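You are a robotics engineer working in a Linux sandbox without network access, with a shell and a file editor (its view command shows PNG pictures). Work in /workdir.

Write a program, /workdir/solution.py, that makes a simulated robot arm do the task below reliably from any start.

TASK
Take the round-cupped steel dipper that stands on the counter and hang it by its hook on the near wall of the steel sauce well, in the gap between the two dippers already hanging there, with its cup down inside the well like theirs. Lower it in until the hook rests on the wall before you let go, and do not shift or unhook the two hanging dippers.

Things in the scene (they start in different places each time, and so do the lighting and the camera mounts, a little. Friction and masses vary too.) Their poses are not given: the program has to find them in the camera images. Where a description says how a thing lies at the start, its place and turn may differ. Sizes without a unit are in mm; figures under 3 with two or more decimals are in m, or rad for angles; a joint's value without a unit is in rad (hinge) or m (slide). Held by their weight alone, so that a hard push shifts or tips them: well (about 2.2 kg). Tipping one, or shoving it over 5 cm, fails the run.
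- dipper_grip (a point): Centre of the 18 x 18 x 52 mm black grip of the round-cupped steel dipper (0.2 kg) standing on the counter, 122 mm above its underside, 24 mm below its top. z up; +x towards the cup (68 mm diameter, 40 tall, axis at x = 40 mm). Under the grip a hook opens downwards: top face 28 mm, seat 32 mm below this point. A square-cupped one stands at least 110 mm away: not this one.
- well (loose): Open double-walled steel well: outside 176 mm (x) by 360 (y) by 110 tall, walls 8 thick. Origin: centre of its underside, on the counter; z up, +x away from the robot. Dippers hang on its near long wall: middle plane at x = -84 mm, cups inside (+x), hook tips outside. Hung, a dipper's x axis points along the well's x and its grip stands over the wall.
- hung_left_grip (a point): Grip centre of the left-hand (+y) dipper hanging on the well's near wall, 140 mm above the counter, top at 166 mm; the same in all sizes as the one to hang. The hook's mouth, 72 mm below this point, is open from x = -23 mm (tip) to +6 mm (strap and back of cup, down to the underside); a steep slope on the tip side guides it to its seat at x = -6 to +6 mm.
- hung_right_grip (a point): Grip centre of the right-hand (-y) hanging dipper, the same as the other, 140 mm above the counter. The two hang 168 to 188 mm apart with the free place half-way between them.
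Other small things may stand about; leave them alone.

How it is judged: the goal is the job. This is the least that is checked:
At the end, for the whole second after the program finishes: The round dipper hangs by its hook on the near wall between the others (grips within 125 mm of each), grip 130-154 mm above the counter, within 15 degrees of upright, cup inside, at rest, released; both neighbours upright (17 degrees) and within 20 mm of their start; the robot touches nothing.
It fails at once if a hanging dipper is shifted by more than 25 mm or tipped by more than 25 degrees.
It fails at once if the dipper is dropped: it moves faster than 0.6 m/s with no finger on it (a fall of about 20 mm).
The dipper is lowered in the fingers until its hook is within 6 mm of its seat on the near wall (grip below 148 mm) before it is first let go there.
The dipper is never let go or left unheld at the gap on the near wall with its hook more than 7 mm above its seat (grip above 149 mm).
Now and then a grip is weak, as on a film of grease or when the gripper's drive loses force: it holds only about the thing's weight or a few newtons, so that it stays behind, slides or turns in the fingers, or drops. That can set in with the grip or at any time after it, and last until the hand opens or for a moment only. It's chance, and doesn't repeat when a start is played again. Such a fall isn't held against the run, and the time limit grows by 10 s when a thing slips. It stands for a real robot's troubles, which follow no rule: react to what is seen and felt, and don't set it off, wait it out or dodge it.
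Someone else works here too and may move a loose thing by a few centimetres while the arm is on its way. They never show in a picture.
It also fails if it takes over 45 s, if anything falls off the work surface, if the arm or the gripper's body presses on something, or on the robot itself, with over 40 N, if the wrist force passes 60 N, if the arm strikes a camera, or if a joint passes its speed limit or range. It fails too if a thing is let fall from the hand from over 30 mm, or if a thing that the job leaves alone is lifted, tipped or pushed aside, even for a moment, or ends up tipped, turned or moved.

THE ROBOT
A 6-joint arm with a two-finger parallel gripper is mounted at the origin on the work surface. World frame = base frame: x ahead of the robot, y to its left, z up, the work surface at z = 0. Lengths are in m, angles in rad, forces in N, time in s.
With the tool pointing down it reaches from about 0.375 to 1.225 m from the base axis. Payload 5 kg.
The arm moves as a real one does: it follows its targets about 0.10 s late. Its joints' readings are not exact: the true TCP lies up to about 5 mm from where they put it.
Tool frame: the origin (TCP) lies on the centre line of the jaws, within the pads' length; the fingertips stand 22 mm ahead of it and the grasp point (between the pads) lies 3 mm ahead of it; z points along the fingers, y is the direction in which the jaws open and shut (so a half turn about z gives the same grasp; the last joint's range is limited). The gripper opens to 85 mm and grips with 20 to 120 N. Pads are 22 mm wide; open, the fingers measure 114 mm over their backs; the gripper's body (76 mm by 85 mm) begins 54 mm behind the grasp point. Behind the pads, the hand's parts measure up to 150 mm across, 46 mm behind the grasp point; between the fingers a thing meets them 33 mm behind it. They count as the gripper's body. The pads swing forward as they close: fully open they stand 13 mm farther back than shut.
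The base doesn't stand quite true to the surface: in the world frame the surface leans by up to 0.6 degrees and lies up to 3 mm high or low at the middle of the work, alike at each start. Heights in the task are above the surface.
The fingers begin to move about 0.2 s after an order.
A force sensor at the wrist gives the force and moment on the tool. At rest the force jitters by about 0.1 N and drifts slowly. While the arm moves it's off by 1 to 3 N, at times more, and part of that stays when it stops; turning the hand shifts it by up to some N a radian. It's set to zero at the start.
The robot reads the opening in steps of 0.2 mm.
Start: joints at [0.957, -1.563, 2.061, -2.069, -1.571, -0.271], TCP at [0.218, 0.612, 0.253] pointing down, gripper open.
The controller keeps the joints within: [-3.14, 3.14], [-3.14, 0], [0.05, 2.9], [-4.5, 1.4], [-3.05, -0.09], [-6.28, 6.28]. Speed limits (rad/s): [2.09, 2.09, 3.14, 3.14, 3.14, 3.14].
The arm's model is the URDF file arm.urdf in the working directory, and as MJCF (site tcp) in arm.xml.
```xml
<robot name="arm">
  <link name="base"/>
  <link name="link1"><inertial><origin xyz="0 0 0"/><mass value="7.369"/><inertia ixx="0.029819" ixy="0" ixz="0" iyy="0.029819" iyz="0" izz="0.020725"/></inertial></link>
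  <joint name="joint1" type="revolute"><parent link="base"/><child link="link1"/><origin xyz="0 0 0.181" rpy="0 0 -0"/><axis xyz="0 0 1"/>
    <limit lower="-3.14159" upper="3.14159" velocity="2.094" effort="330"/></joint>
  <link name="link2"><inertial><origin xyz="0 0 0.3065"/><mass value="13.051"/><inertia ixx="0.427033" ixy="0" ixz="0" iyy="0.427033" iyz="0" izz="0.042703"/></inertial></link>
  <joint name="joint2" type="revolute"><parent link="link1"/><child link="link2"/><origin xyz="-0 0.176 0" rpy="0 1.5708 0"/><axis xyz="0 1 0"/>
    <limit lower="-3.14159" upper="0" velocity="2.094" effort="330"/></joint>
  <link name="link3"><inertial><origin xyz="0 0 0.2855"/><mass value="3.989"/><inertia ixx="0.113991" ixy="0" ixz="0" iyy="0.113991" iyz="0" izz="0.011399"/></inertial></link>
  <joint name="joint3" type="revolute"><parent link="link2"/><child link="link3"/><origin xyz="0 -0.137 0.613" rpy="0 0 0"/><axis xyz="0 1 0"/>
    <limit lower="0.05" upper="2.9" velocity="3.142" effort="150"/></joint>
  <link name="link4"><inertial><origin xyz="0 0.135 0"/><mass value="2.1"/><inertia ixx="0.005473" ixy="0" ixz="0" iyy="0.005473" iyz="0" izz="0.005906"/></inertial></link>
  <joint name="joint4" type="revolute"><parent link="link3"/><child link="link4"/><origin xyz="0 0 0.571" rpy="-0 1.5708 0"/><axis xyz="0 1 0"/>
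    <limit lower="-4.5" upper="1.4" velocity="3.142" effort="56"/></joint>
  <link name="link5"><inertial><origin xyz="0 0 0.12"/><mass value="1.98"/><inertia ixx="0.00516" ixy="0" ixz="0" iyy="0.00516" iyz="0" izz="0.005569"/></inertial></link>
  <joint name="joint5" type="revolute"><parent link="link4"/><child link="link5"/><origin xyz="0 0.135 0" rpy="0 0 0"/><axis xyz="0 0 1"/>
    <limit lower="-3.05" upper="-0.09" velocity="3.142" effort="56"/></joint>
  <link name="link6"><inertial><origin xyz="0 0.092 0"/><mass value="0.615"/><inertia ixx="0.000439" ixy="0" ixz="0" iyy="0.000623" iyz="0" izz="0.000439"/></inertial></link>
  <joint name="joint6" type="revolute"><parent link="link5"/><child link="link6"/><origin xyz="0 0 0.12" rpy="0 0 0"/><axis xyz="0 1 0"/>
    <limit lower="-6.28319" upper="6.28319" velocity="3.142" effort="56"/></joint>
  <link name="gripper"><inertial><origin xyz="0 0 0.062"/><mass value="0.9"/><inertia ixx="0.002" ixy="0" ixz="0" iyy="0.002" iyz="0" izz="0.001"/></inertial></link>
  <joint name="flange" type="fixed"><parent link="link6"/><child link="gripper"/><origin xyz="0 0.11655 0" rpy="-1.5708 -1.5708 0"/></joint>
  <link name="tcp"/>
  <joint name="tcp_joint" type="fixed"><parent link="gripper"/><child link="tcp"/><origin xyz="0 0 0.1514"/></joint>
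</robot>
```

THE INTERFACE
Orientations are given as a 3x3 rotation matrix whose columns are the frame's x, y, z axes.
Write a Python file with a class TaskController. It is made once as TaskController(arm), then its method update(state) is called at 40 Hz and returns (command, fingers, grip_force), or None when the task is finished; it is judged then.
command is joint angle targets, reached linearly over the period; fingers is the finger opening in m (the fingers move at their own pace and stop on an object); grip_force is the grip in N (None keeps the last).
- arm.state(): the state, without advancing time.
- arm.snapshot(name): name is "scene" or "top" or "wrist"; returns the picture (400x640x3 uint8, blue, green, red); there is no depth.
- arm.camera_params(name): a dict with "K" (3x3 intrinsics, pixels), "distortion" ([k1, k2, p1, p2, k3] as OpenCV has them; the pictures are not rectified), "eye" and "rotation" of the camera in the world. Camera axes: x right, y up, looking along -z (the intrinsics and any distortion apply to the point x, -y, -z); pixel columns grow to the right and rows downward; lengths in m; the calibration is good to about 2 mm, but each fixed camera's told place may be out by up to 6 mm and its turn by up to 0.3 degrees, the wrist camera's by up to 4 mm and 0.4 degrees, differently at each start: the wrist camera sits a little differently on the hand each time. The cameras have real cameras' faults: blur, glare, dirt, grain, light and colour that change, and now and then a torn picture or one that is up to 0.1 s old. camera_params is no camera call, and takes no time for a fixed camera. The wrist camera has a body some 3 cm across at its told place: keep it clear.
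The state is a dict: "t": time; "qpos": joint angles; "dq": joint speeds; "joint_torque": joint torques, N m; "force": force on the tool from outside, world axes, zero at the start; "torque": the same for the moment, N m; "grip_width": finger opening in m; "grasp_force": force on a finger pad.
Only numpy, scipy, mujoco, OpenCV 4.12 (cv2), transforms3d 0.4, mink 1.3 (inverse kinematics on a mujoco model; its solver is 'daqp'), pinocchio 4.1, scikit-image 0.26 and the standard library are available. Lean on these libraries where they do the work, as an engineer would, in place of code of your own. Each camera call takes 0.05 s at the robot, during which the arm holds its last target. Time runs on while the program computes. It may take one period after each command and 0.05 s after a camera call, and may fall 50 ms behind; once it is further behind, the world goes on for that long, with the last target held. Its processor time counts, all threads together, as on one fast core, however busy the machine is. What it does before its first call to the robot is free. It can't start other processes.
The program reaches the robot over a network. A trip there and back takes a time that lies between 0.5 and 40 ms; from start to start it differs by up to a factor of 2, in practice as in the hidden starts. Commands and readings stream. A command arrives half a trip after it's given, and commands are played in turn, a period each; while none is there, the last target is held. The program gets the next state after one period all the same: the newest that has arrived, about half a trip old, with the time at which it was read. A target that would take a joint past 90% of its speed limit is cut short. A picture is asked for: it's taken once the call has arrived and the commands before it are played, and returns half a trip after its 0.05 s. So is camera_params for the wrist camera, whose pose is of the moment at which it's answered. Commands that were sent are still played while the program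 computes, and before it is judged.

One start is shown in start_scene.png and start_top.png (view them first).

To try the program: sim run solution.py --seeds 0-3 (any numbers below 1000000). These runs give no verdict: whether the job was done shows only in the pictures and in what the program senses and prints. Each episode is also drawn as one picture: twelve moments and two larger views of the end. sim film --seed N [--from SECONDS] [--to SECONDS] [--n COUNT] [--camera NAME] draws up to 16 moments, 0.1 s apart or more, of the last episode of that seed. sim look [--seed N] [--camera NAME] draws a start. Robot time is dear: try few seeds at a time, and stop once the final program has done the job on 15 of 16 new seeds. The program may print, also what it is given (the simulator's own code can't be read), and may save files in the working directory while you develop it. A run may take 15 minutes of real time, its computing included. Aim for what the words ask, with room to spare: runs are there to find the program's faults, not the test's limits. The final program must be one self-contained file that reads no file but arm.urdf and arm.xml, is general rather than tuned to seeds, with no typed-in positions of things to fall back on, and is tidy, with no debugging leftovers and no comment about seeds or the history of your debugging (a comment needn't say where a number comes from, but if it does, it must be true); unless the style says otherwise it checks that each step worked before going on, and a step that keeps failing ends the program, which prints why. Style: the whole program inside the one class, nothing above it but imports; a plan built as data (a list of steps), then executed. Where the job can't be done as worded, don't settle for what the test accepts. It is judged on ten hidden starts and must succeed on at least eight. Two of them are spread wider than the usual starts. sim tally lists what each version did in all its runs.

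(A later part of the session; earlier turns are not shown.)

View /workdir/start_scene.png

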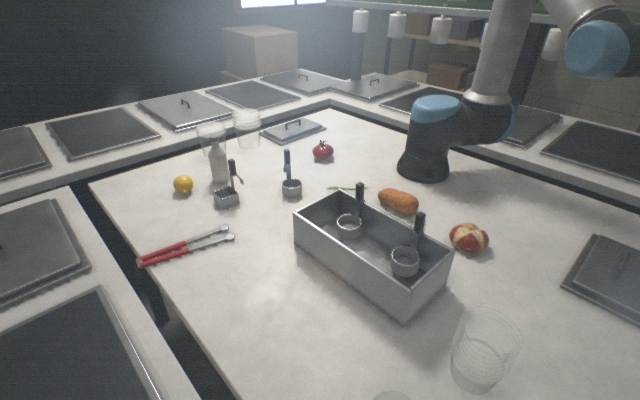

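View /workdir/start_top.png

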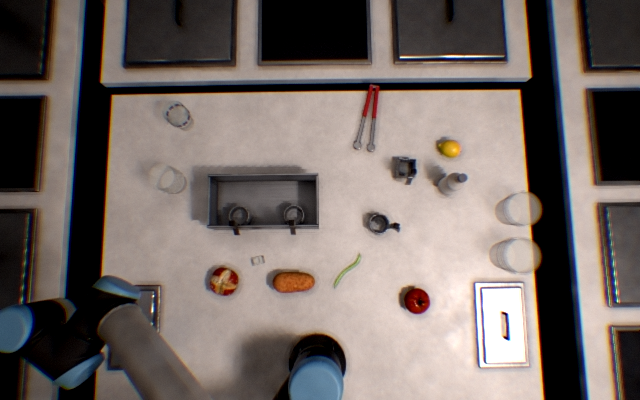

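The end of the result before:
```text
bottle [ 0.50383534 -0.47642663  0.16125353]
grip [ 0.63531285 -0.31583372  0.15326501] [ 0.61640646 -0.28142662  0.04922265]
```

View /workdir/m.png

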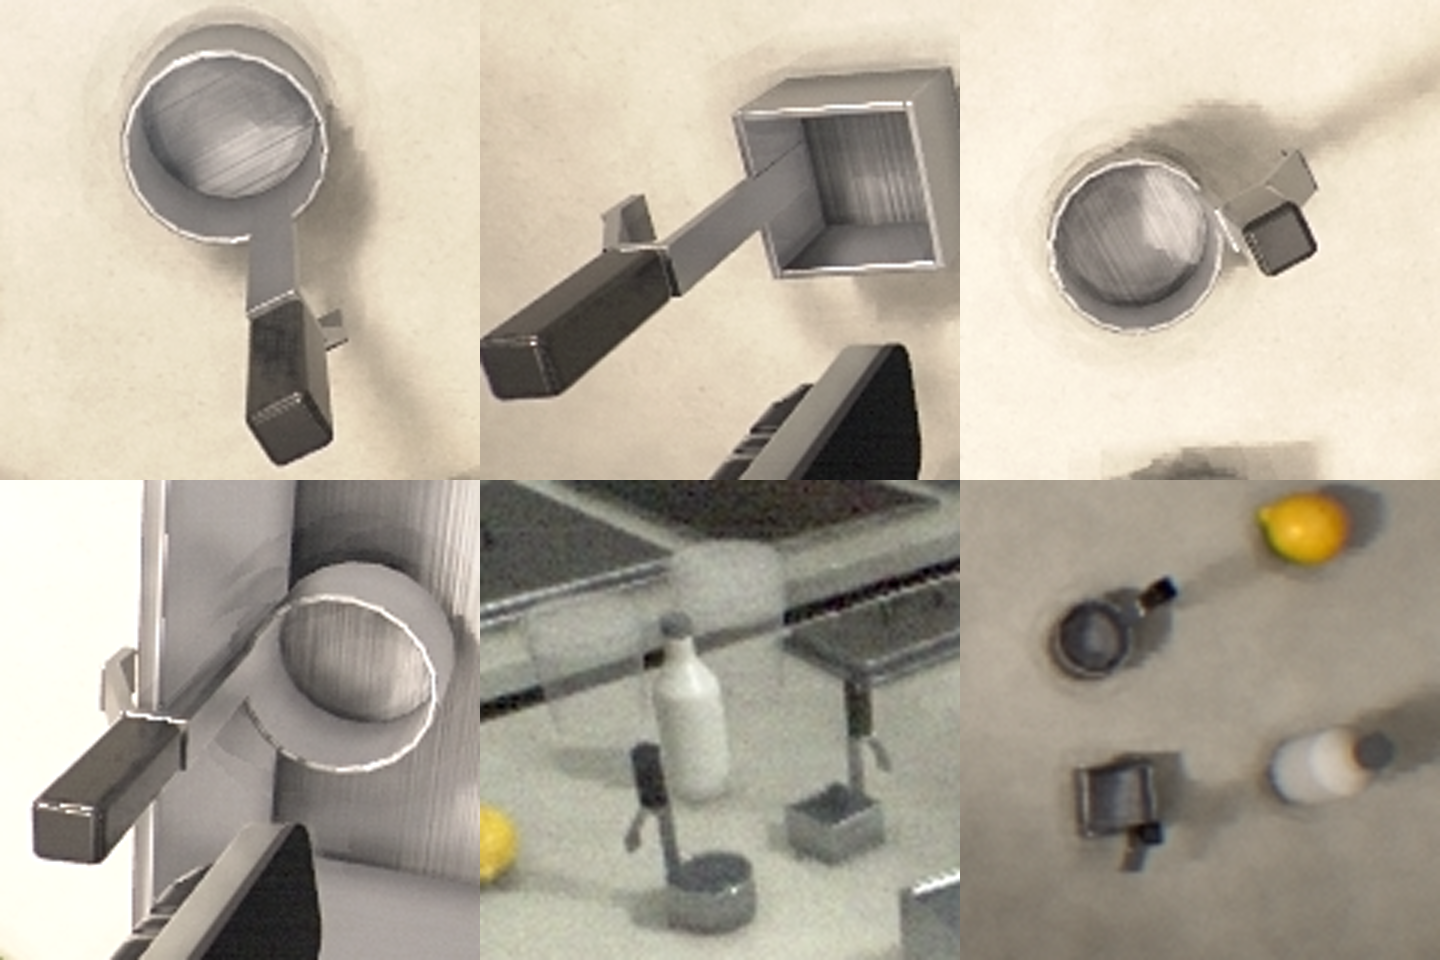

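```bash
cd /workdir; cat > dev/stills.py <<'E'
import numpy as np, pickle, time
class TaskController:
    def __init__(s, arm): s.arm=arm
    def update(s,st):
        L=[(n,s.arm.snapshot(n),s.arm.camera_params(n),s.arm.state()) for n in ['top','scene','wrist']]
        pickle.dump(L,open('data/still_%.4f.pkl'%(L[0][2]['eye'][0]),'wb')); print('%.4f'%L[0][2]['eye'][0])
E
sim run dev/stills.py --seeds 1-12 | grep -v -e peaks -e printed -e drawn; python3 -c "
import cv2,numpy as np,pickle,glob
F=sorted(glob.glob('data/still*'));D=[pickle.load(open(f,'rb')) for f in F]
for k,n in enumerate(['top','scene','wrist']):
  im=[d[k][1] for d in D]
  cv2.imwrite(f'm{k}.png',np.vstack([np.hstack(im[i:i+3]) for i in range(0,12,3)]))
for d in D: print(d[0][2]['eye'].round(3),d[1][2]['eye'].round(3),d[2][2]['eye'].round(4),d[2][2]['K'][0])
"
```

View /workdir/m1.png

View /workdir/m2.png

```text
seed 1: ran (1.46 s)
    0.3710
seed 2: ran (1.46 s)
    0.3688
seed 3: ran (1.46 s)
    0.3976
seed 4: ran (1.46 s)
    0.3876
seed 5: ran (1.46 s)
    0.3747
seed 6: ran (1.46 s)
    0.3666
seed 7: ran (1.46 s)
    0.3558
seed 8: ran (1.45 s)
    0.3708
seed 9: ran (1.46 s)
    0.3856
seed 10: ran (1.46 s)
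    0.3672
seed 11: ran (1.46 s)
    0.3822
seed 12: ran (1.46 s)
    0.3793
12 run
[ 0.356 -0.032  1.366] [1.059 0.548 0.602] [0.2579 0.6832 0.373 ] [361.425        0.         322.44166667]
[ 0.367 -0.027  1.355] [1.086 0.569 0.632] [0.2579 0.6832 0.373 ] [361.425        0.         322.44166667]
[ 0.367 -0.039  1.378] [1.095 0.555 0.604] [0.2579 0.6832 0.373 ] [361.425        0.         322.44166667]
[ 0.369 -0.04   1.358] [1.057 0.567 0.621] [0.2579 0.6832 0.373 ] [361.425        0.         322.44166667]
[ 0.371 -0.018  1.392] [1.084 0.58  0.621] [0.2579 0.6832 0.373 ] [361.425        0.         322.44166667]
[ 0.371 -0.011  1.357] [1.068 0.562 0.627] [0.2579 0.6832 0.373 ] [361.425        0.         322.44166667]
[ 0.375 -0.032  1.389] [1.096 0.562 0.623] [0.2579 0.6832 0.373 ] [361.425        0.         322.44166667]
[ 0.379 -0.018  1.363] [1.097 0.571 0.606] [0.2579 0.6832 0.373 ] [361.425        0.         322.44166667]
[ 0.382 -0.031  1.391] [1.066 0.556 0.634] [0.2579 0.6832 0.373 ] [361.425        0.         322.44166667]
[ 0.386 -0.037  1.374] [1.055 0.561 0.63 ] [0.2579 0.6832 0.373 ] [361.425        0.         322.44166667]
[ 0.388 -0.04   1.381] [1.097 0.558 0.616] [0.2579 0.6832 0.373 ] [361.425        0.         322.44166667]
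[ 0.398 -0.043  1.391] [1.074 0.567 0.622] [0.2579 0.6832 0.373 ] [361.425        0.         322.44166667]
```

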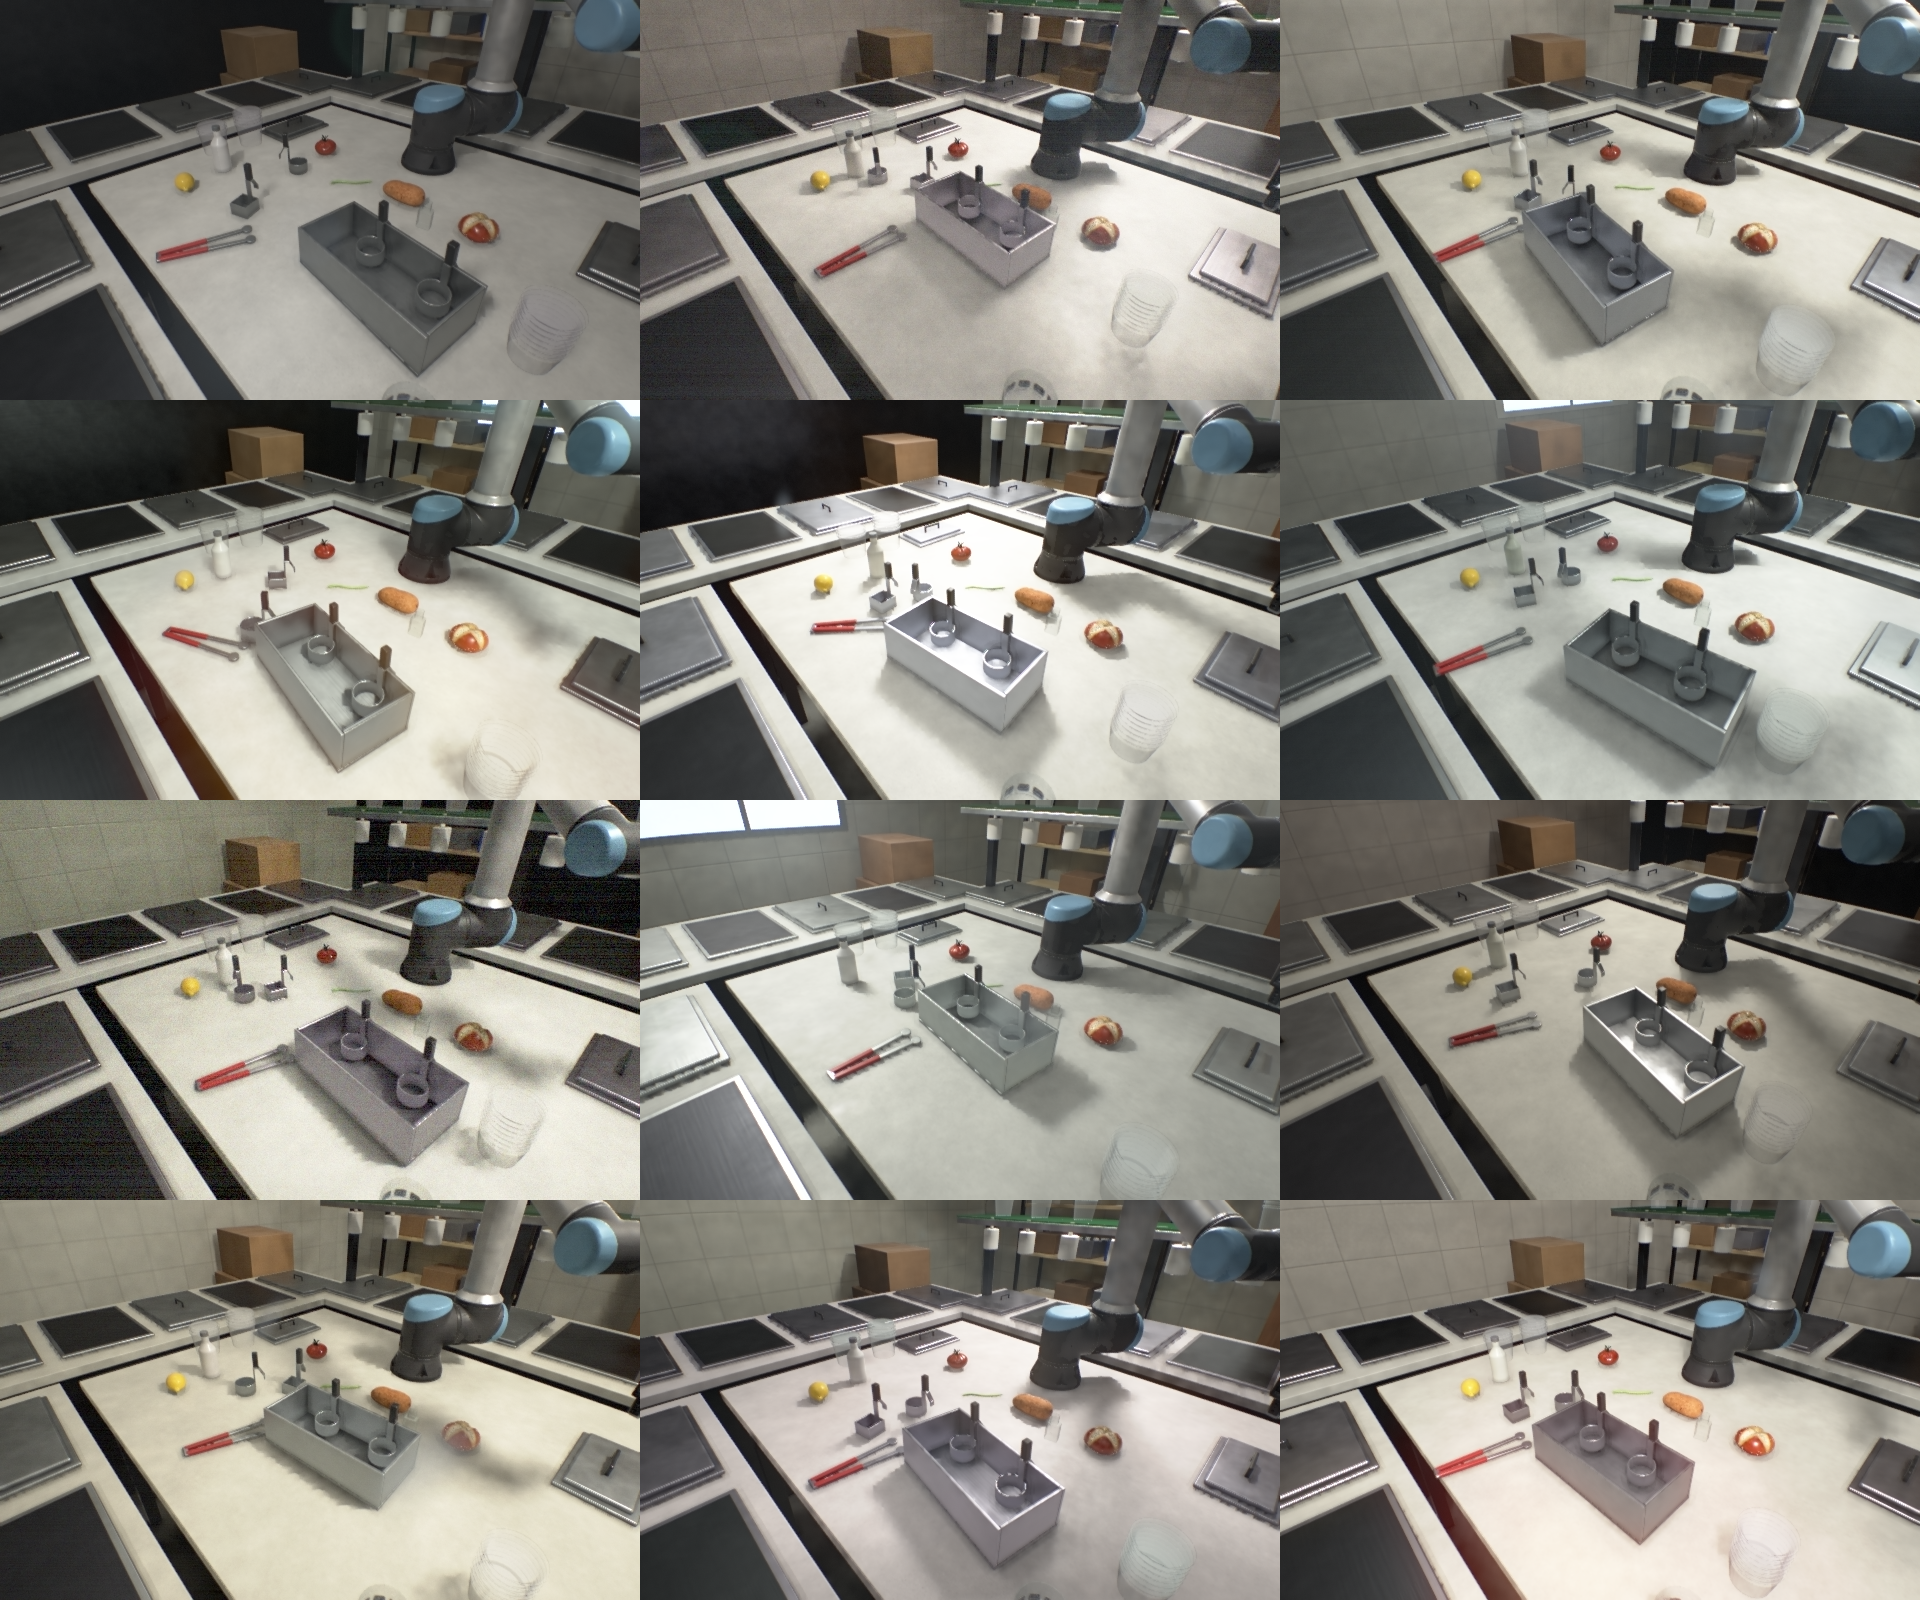

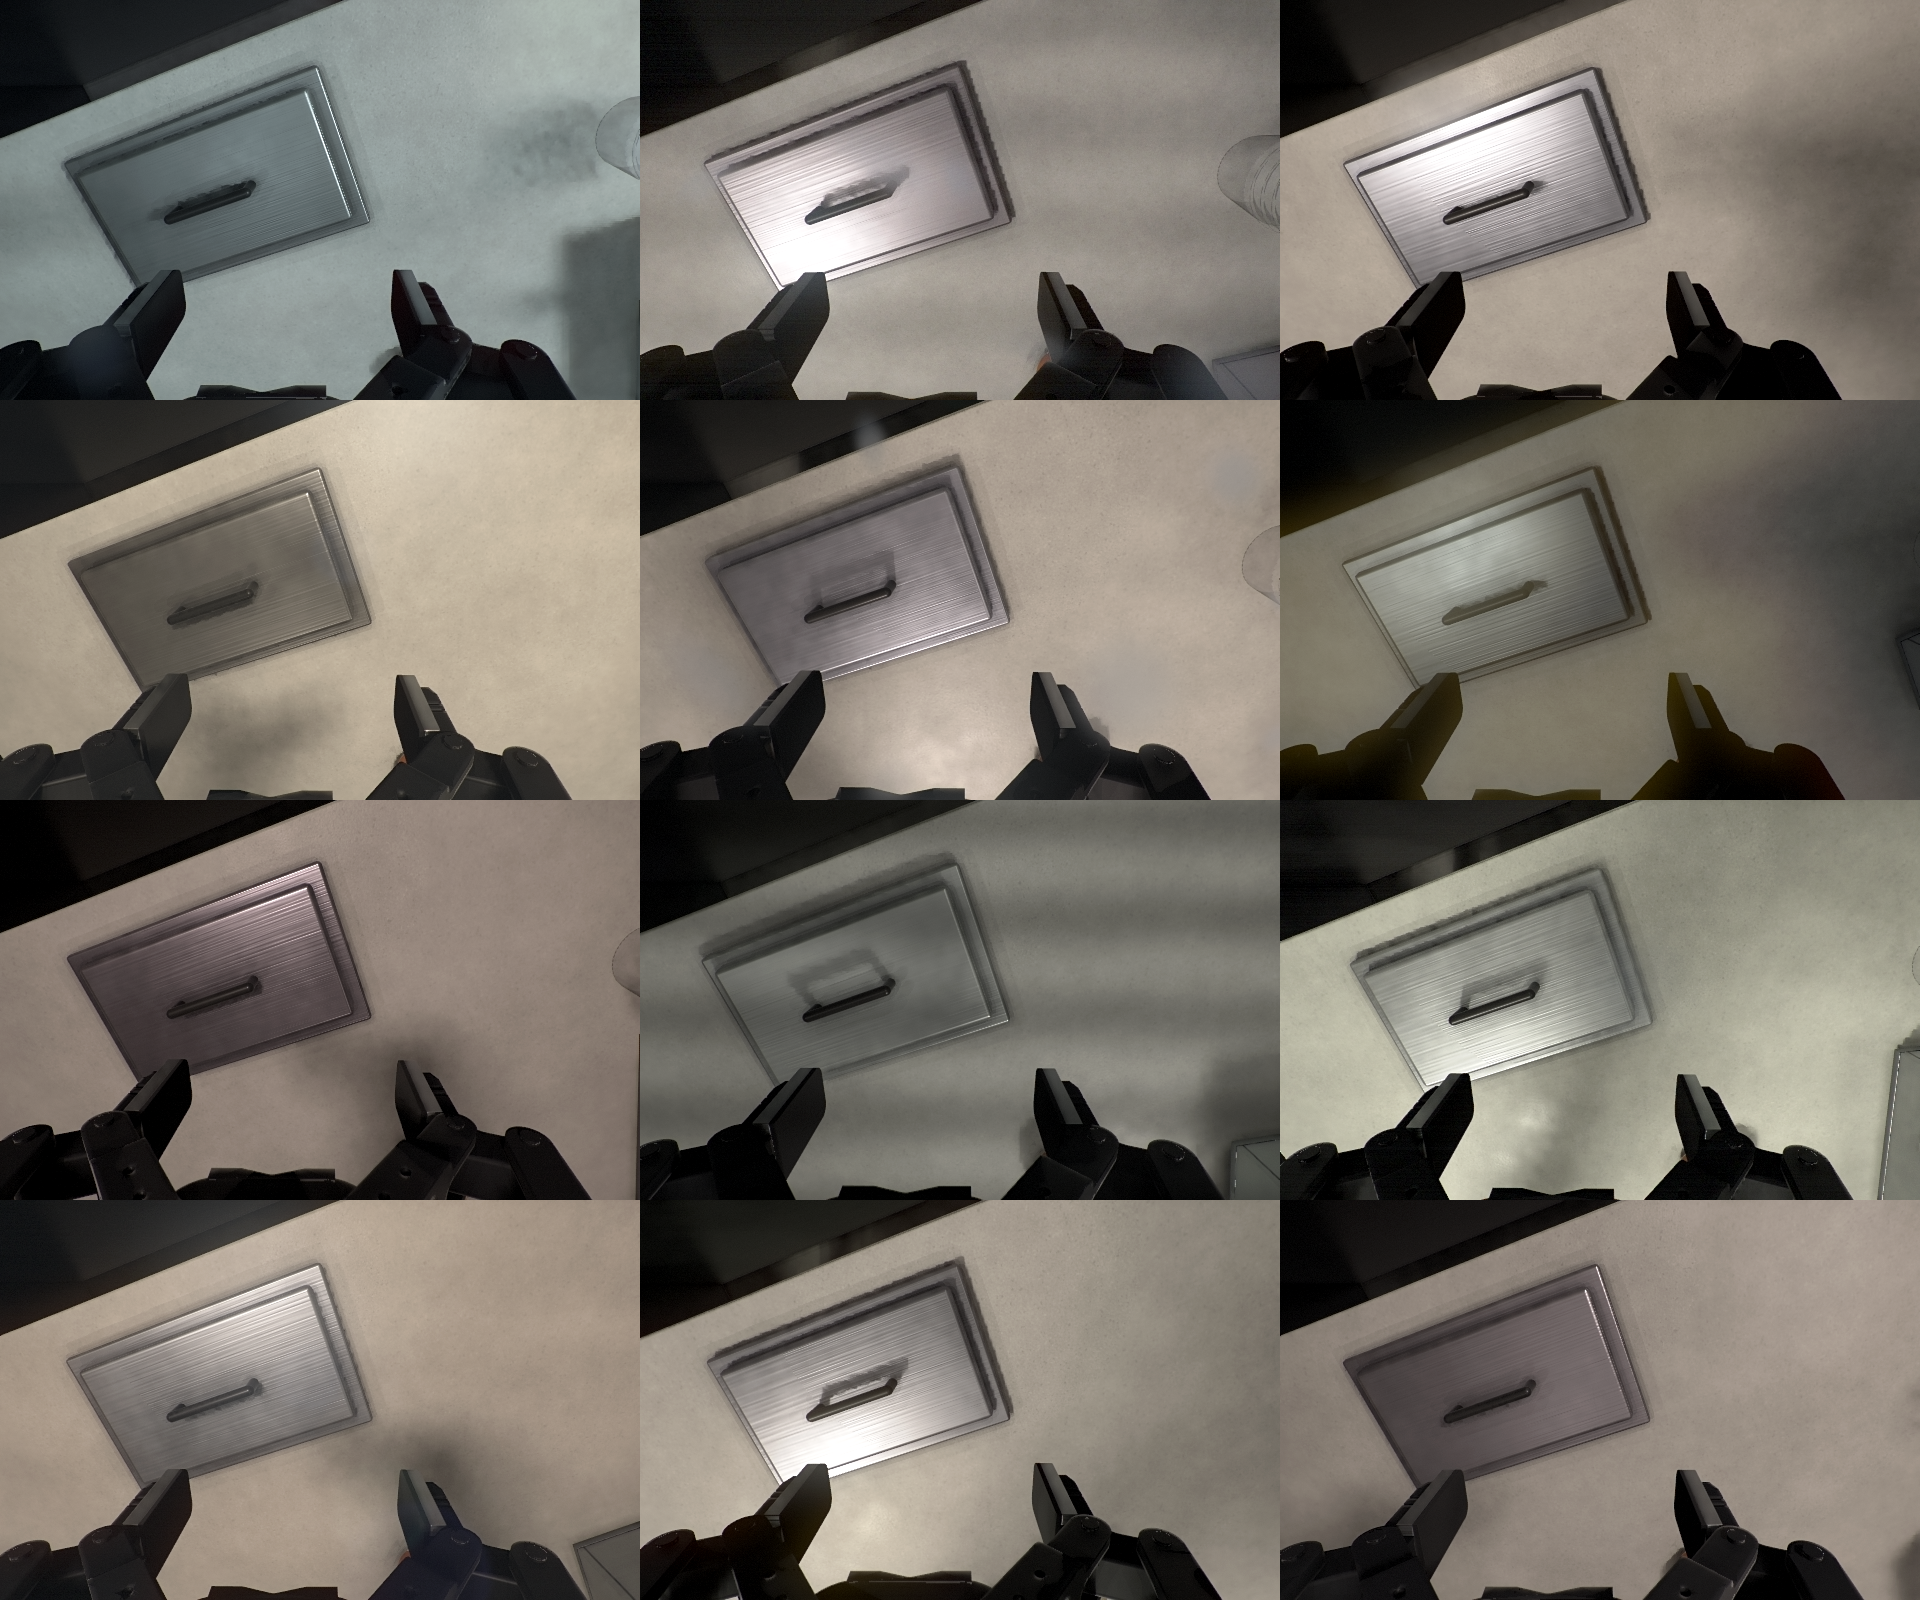

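```bash
cd /workdir; cat > dev/vis.py <<'E'
import cv2
import mujoco
import numpy as np
from scipy.ndimage import maximum_filter
from scipy.spatial.transform import Rotation


class TaskController:
    def __init__(self, arm):
        cv2.setNumThreads(1)
        self.rng = np.random.default_rng(0)
        self.build_models()

    # ------------------------------------------------------------ edge models
    # A model is an array of edge samples: point, tangent (as long as the piece of edge that the
    # sample stands for) and the outward normals of the two faces that meet there.

    @staticmethod
    def line(a, b, face1, face2, step):
        a, b = np.array(a, float), np.array(b, float)
        n = max(2, round(np.linalg.norm(b - a) / step))
        return [[a + (b - a) * (i + 0.5) / n, (b - a) / n, face1, face2] for i in range(n)]

    def box(self, low, high, step):
        corner, axes, edges = np.array([low, high], float), np.eye(3), []
        for k in range(3):
            i, j = (k + 1) % 3, (k + 2) % 3
            for si in (0, 1):
                for sj in (0, 1):
                    ends = corner.copy()
                    ends[:, i], ends[:, j] = corner[si, i], corner[sj, j]
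                    edges += self.line(*ends, axes[i] * (2 * si - 1), axes[j] * (2 * sj - 1), step)
        return edges

    def build_models(self):
        """Dipper (origin at the grip centre), well, and open finger pads (tool frame), built in mm."""
        x, y, z = np.eye(3)
        rim, cup = [], []
        for angle in np.linspace(-np.pi, np.pi, 36, endpoint=False) + np.pi / 36:
            out = np.cos(angle) * x + np.sin(angle) * y
            along = np.cross(z, out) * 2 * np.pi / 36
            if abs(angle) < 2.85:
                rim.append([40 * x + 34 * out - 82 * z, 34 * along, z, z])
                cup.append([40 * x + 31.5 * out - 82 * z, 31.5 * along, z, z])
            cup.append([40 * x + 34 * out - 122 * z, 34 * along, out, out])
            cup.append([40 * x + 31.5 * out - 119 * z, 31.5 * along, -out - 0.15 * z, -out - 0.15 * z])
        handle = self.box([-9, -9, -28], [9, 9, 24], 4.5)
        for side in (-1, 1):
            handle += self.line([7.5, 8 * side, -82], [7.5, 8 * side, -32], x, side * y, 7)
            handle += self.line([-9, 8 * side, -32], [-25, 8 * side, -72], -x + 0.4 * z, side * y, 7)
        well = self.box([-88, -180, 0], [88, 180, 110], 12)
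        inner = np.array([[-80, -172, 110], [80, -172, 110], [80, 172, 110], [-80, 172, 110]])
        for a, b in zip(inner, np.roll(inner, 1, axis=0)):
            well += self.line(a, b, z, z, 12)
        pads = []
        for side in (-1, 1):
            pads += self.line([11, 43 * side, 9], [11, 49 * side, 9], -z, -z, 0.6)
            pads += self.line([9, 42.6 * side, 9], [-8, 42.6 * side, 9], -z, -z, 1.2)
            pads += self.line([-11, 42.6 * side, 5], [-11, 42.6 * side, -20], -z, -z, 1.2)
        scale = np.array([1e-3, 1e-3, 1, 1])[:, None]
        self.rim, self.cup, self.dipper, self.well, self.pads = (
            (np.array(edges, float) * scale).astype(np.float32)
            for edges in (rim, rim + cup, rim + cup + handle, well, pads))

    # ------------------------------------------------------------ model fitting
    # A pose is x, y, z and the angles about z, y and x.

    @staticmethod
    def rotation(pose):
        return Rotation.from_euler("ZYX", np.asarray(pose)[..., 3:]).as_matrix()

    def make_view(self, picture, camera):
        K = np.array(camera["K"], float)
        grey = cv2.cvtColor(picture, cv2.COLOR_BGR2GRAY).astype(np.float32)
        grey = cv2.undistort(np.log(cv2.GaussianBlur(grey, (0, 0), 0.7) + 25), K, np.array(camera["distortion"]))
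        gx, gy = cv2.Scharr(grey, -1, 1, 0), cv2.Scharr(grey, -1, 0, 1)
        power = gx * gx + gy * gy
        floor = 6 * np.median(power[::4, ::4]) + 0.03
        field = np.dstack([gx * gx - gy * gy, 2 * gx * gy])
        field /= (0.5 * power + 0.5 * cv2.GaussianBlur(power, (0, 0), 2.0) + floor)[..., None]
        return {"K": K, "eye": np.array(camera["eye"], float), "axes": np.array(camera["rotation"]) * [1, -1, -1],
                "fields": {0: field}, "seen": np.ones(grey.shape, np.float32), "picture": picture, "camera": camera}

    def project(self, model, poses, view):
        R = self.rotation(poses)
        to_image = view["K"] @ view["axes"].T
        A = (to_image @ R).astype(np.float32).transpose(1, 0, 2)
        offset = poses[:, :3] - view["eye"]
        p = A @ model[:, 0].T + (to_image @ offset.T).astype(np.float32)[..., None]
        t = A @ model[:, 1].T
        depth = np.maximum(p[2], 0.01)
        u, v = p[0] / depth, p[1] / depth
        du, dv = (t[0] - u * t[2]) / depth, (t[1] - v * t[2]) / depth
        eye = -np.einsum("mij,mi->mj", R, offset).astype(np.float32)
        facing = [eye @ model[:, k].T > np.sum(model[:, 0] * model[:, k], axis=1) for k in (2, 3)]
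        return u, v, du, dv, facing[0] | facing[1]

    def score(self, model, poses, views, blur=0):
        """For each pose, how well the model's visible edges agree with the pictures' (about 0 to 1)."""
        poses, total = np.atleast_2d(poses), 0
        if len(poses) > 1000:
            return np.concatenate([self.score(model, part, views, blur)
                                   for part in np.array_split(poses, len(poses) // 500)])
        for view in views:
            if blur not in view["fields"]:
                view["fields"][blur] = cv2.GaussianBlur(view["fields"][0], (0, 0), blur)
            u, v, du, dv, visible = self.project(model, poses, view)
            field = cv2.remap(view["fields"][blur], u, v, cv2.INTER_LINEAR)
            length = np.sqrt(du * du + dv * dv) + 1e-6
            match = (field[..., 0] * (dv * dv - du * du) - field[..., 1] * 2 * du * dv) / length
            seen = cv2.remap(view["seen"], u, v, cv2.INTER_NEAREST)
            total = total + (match * visible * seen).sum(1) / ((length * visible * (0.3 + 0.7 * seen)).sum(1) + 1e-6)
        return total / len(views)

    def refine(self, model, pose, spread, views, blurs=(2, 2, 1, 1, 0, 0, 0, 0, 0), samples=120):
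        """Cross-entropy search about a pose, from blurred edges to sharp ones."""
        free = np.flatnonzero(spread)
        pose, cov = np.array(pose, float), np.diag(np.array(spread, float)[free] ** 2)
        for blur in blurs:
            poses = np.tile(pose, (samples, 1))
            poses[1:, free] += self.rng.standard_normal((samples - 1, len(free))) @ np.linalg.cholesky(cov).T
            best = poses[np.argsort(-self.score(model, poses, views, blur))[:samples // 10]]
            steps = (best - pose)[:, free]
            cov = 0.25 * cov + 0.75 * steps.T @ steps / len(steps)
            pose = best[:samples // 20].mean(0)
        return pose, float(self.score(model, pose, views)[0])

    def peaks(self, model, axes, views, blur, count):
        """The best local maxima of the score on a grid of poses, given as the values of each coordinate."""
        grid = np.stack(np.meshgrid(*axes, indexing="ij"), axis=-1).astype(float)
        scores = self.score(model, grid.reshape(-1, 6), views, blur).reshape(grid.shape[:-1])
        is_peak = scores == maximum_filter(scores, 3)
        return grid[is_peak][np.argsort(-scores[is_peak])[:count]]

    def find_well(self, views, centre, reach, yaws, step):
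        xs, ys = (c + np.arange(-r, r + 1e-6, step) for c, r in zip(centre, reach))
        starts = self.peaks(self.well[::4], [xs, ys, centre[2], yaws, 0, 0], views, 3, 4)
        return max((self.refine(self.well, p, [0.005, 0.005, 0.002, 0.03, 0, 0], views) for p in starts), key=lambda f: f[1])

    def find_dippers(self, views, centre, reach, allowed, count, blur=1):
        """Upright dippers with their cups in a rectangle, best first, as (pose, score)."""
        xs, ys = (c + np.arange(-r, r + 1e-6, 0.004) for c, r in zip(centre, reach))
        cups = self.peaks(self.rim, [xs - 0.04, ys, centre[2], 0, 0, 0], views[:1], blur, 10 * count)
        cups = [p for p in cups + [0.04, 0, 0, 0, 0, 0] if allowed(p)]
        yaws = np.linspace(-np.pi, np.pi, 60, endpoint=False)
        starts = []
        for cup in cups:
            poses = cup + np.outer(yaws, np.eye(6)[3])
            poses[:, :2] -= 0.04 * np.c_[np.cos(yaws), np.sin(yaws)]
            scores = self.score(self.dipper, poses, views, blur)
            starts.append((poses[scores.argmax()], scores.max()))
        starts.sort(key=lambda f: -f[1])
        fits = [self.refine(self.dipper, p, [0.003, 0.003, 0.002, 0.06, 0, 0], views, (blur, 1, 1, 0, 0, 0), 80) for p, _ in starts[:count]]
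        return sorted(fits, key=lambda f: -f[1])
E
cat > dev/util.py <<'E'
import cv2,numpy as np
def overlay(T,view,items,crop=None,S=3,size=None):
    im=cv2.undistort(view['picture'],view['K'],np.array(view['camera']['distortion']))
    im=cv2.resize(im,None,fx=S,fy=S,interpolation=cv2.INTER_CUBIC)
    for model,pose,col in items:
        u,v,du,dv,vis=[a[0] for a in T.project(model,np.atleast_2d(pose),view)]
        for a,b in zip(u[vis],v[vis]): cv2.circle(im,(int((a+.5)*S),int((b+.5)*S)),1,col,-1)
    if crop is not None:
        u,v,*_=T.project(items[0][0],np.atleast_2d(items[0][1]),view)
        im=cv2.getRectSubPix(im,(crop*S,crop*S),(float(u.max()+u.min())/2*S,float(v.max()+v.min())/2*S))
    return im if size is None else cv2.resize(im,size,interpolation=cv2.INTER_AREA)
def sheet(ims,n,name='m.png'):
    ims=list(ims)
    while len(ims)%n: ims.append(ims[0]*0)
    cv2.imwrite(name,np.vstack([np.hstack(ims[i:i+n]) for i in range(0,len(ims),n)]))
E
cat > dev/t1.py <<'E'
import sys,pickle,glob,time; sys.path.insert(0,'dev')
from vis import *; from util import *
np.set_printoptions(precision=3,suppress=True,linewidth=200)
T=TaskController(None); ims=[]
for f in sorted(glob.glob('data/still*'))+glob.glob('data/survey*'):
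    L=pickle.load(open(f,'rb')); t=time.process_time()
    V=[T.make_view(l[1],l[2]) for l in L[:2]]
    w,s=T.find_well(V,(.62,0.05,0),(.26,.4),np.arange(-.6,.61,.075),.015); t1=time.process_time()
    ok=lambda p:(abs((p[:3]-w[:3])@T.rotation(w))[:2]>[.1,.19]).any()
    D=T.find_dippers(V,(.6,0,.122),(.33,.6),ok,8)
    print(w[:4],round(s,2),D[0][0][:4],np.array([d[1] for d in D]),round(t1-t,2),round(time.process_time()-t1,2))
    ims.append(overlay(T,V[0],[(T.well,w,(0,255,0)),(T.dipper,D[0][0],(0,0,255)),(T.dipper,D[1][0],(255,0,0))],S=2)[200:560,320:960])
sheet(ims,3)
E
OMP_NUM_THREADS=1 python3 dev/t1.py
```

View /workdir/m.png

```text
[ 0.606  0.251  0.    -0.116] 0.76 [ 0.394 -0.33   0.124  2.24 ] [0.754 0.583 0.488 0.433 0.328 0.324 0.296 0.273] 0.7 0.39
[ 0.521  0.078  0.001 -0.044] 0.66 [ 0.575 -0.347  0.12  -2.039] [0.643 0.543 0.457 0.398 0.322 0.321 0.294 0.293] 0.63 0.41
[ 0.689  0.105 -0.001 -0.145] 0.71 [ 0.541 -0.152  0.117  2.334] [0.631 0.559 0.498 0.366 0.321 0.306 0.3   0.299] 0.65 0.4
[ 0.679  0.179  0.007 -0.169] 0.7 [ 0.444 -0.257  0.124 -0.581] [0.599 0.532 0.435 0.344 0.306 0.294 0.28  0.259] 0.55 0.29
[ 0.646  0.127 -0.003  0.112] 0.79 [ 0.538 -0.195  0.116 -2.718] [0.591 0.502 0.5   0.484 0.38  0.376 0.295 0.286] 0.57 0.38
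[ 0.633  0.256 -0.005  0.187] 0.67 [ 0.496 -0.249  0.116  2.874] [0.607 0.573 0.551 0.394 0.394 0.359 0.325 0.308] 0.67 0.44
[ 0.612  0.226  0.003 -0.082] 0.69 [ 0.589 -0.353  0.126  1.118] [0.629 0.497 0.491 0.392 0.283 0.28  0.269 0.255] 0.66 0.42
[ 0.538  0.098 -0.003 -0.126] 0.77 [ 0.539 -0.178  0.121 -0.483] [0.671 0.493 0.482 0.382 0.363 0.361 0.355 0.327] 0.66 0.42
[ 0.554  0.209 -0.005 -0.181] 0.62 [ 0.404 -0.142  0.122 -1.393] [0.568 0.548 0.499 0.383 0.37  0.352 0.31  0.297] 0.6 0.43
[0.558 0.122 0.008 0.111] 0.63 [ 0.529 -0.274  0.124 -0.599] [0.78  0.551 0.545 0.323 0.296 0.26  0.252 0.227] 0.59 0.43
[ 0.65   0.176  0.006 -0.167] 0.78 [ 0.528 -0.138  0.129 -1.357] [0.724 0.57  0.559 0.456 0.385 0.385 0.311 0.3  ] 0.72 0.36
[ 0.646  0.124 -0.     0.034] 0.78 [ 0.516 -0.155  0.119 -1.175] [0.647 0.576 0.466 0.429 0.362 0.341 0.265 0.24 ] 0.58 0.37
[ 0.544  0.12   0.005 -0.193] 0.63 [ 0.638 -0.32   0.118  2.116] [0.664 0.645 0.593 0.469 0.413 0.355 0.354 0.312] 0.55 0.38
```

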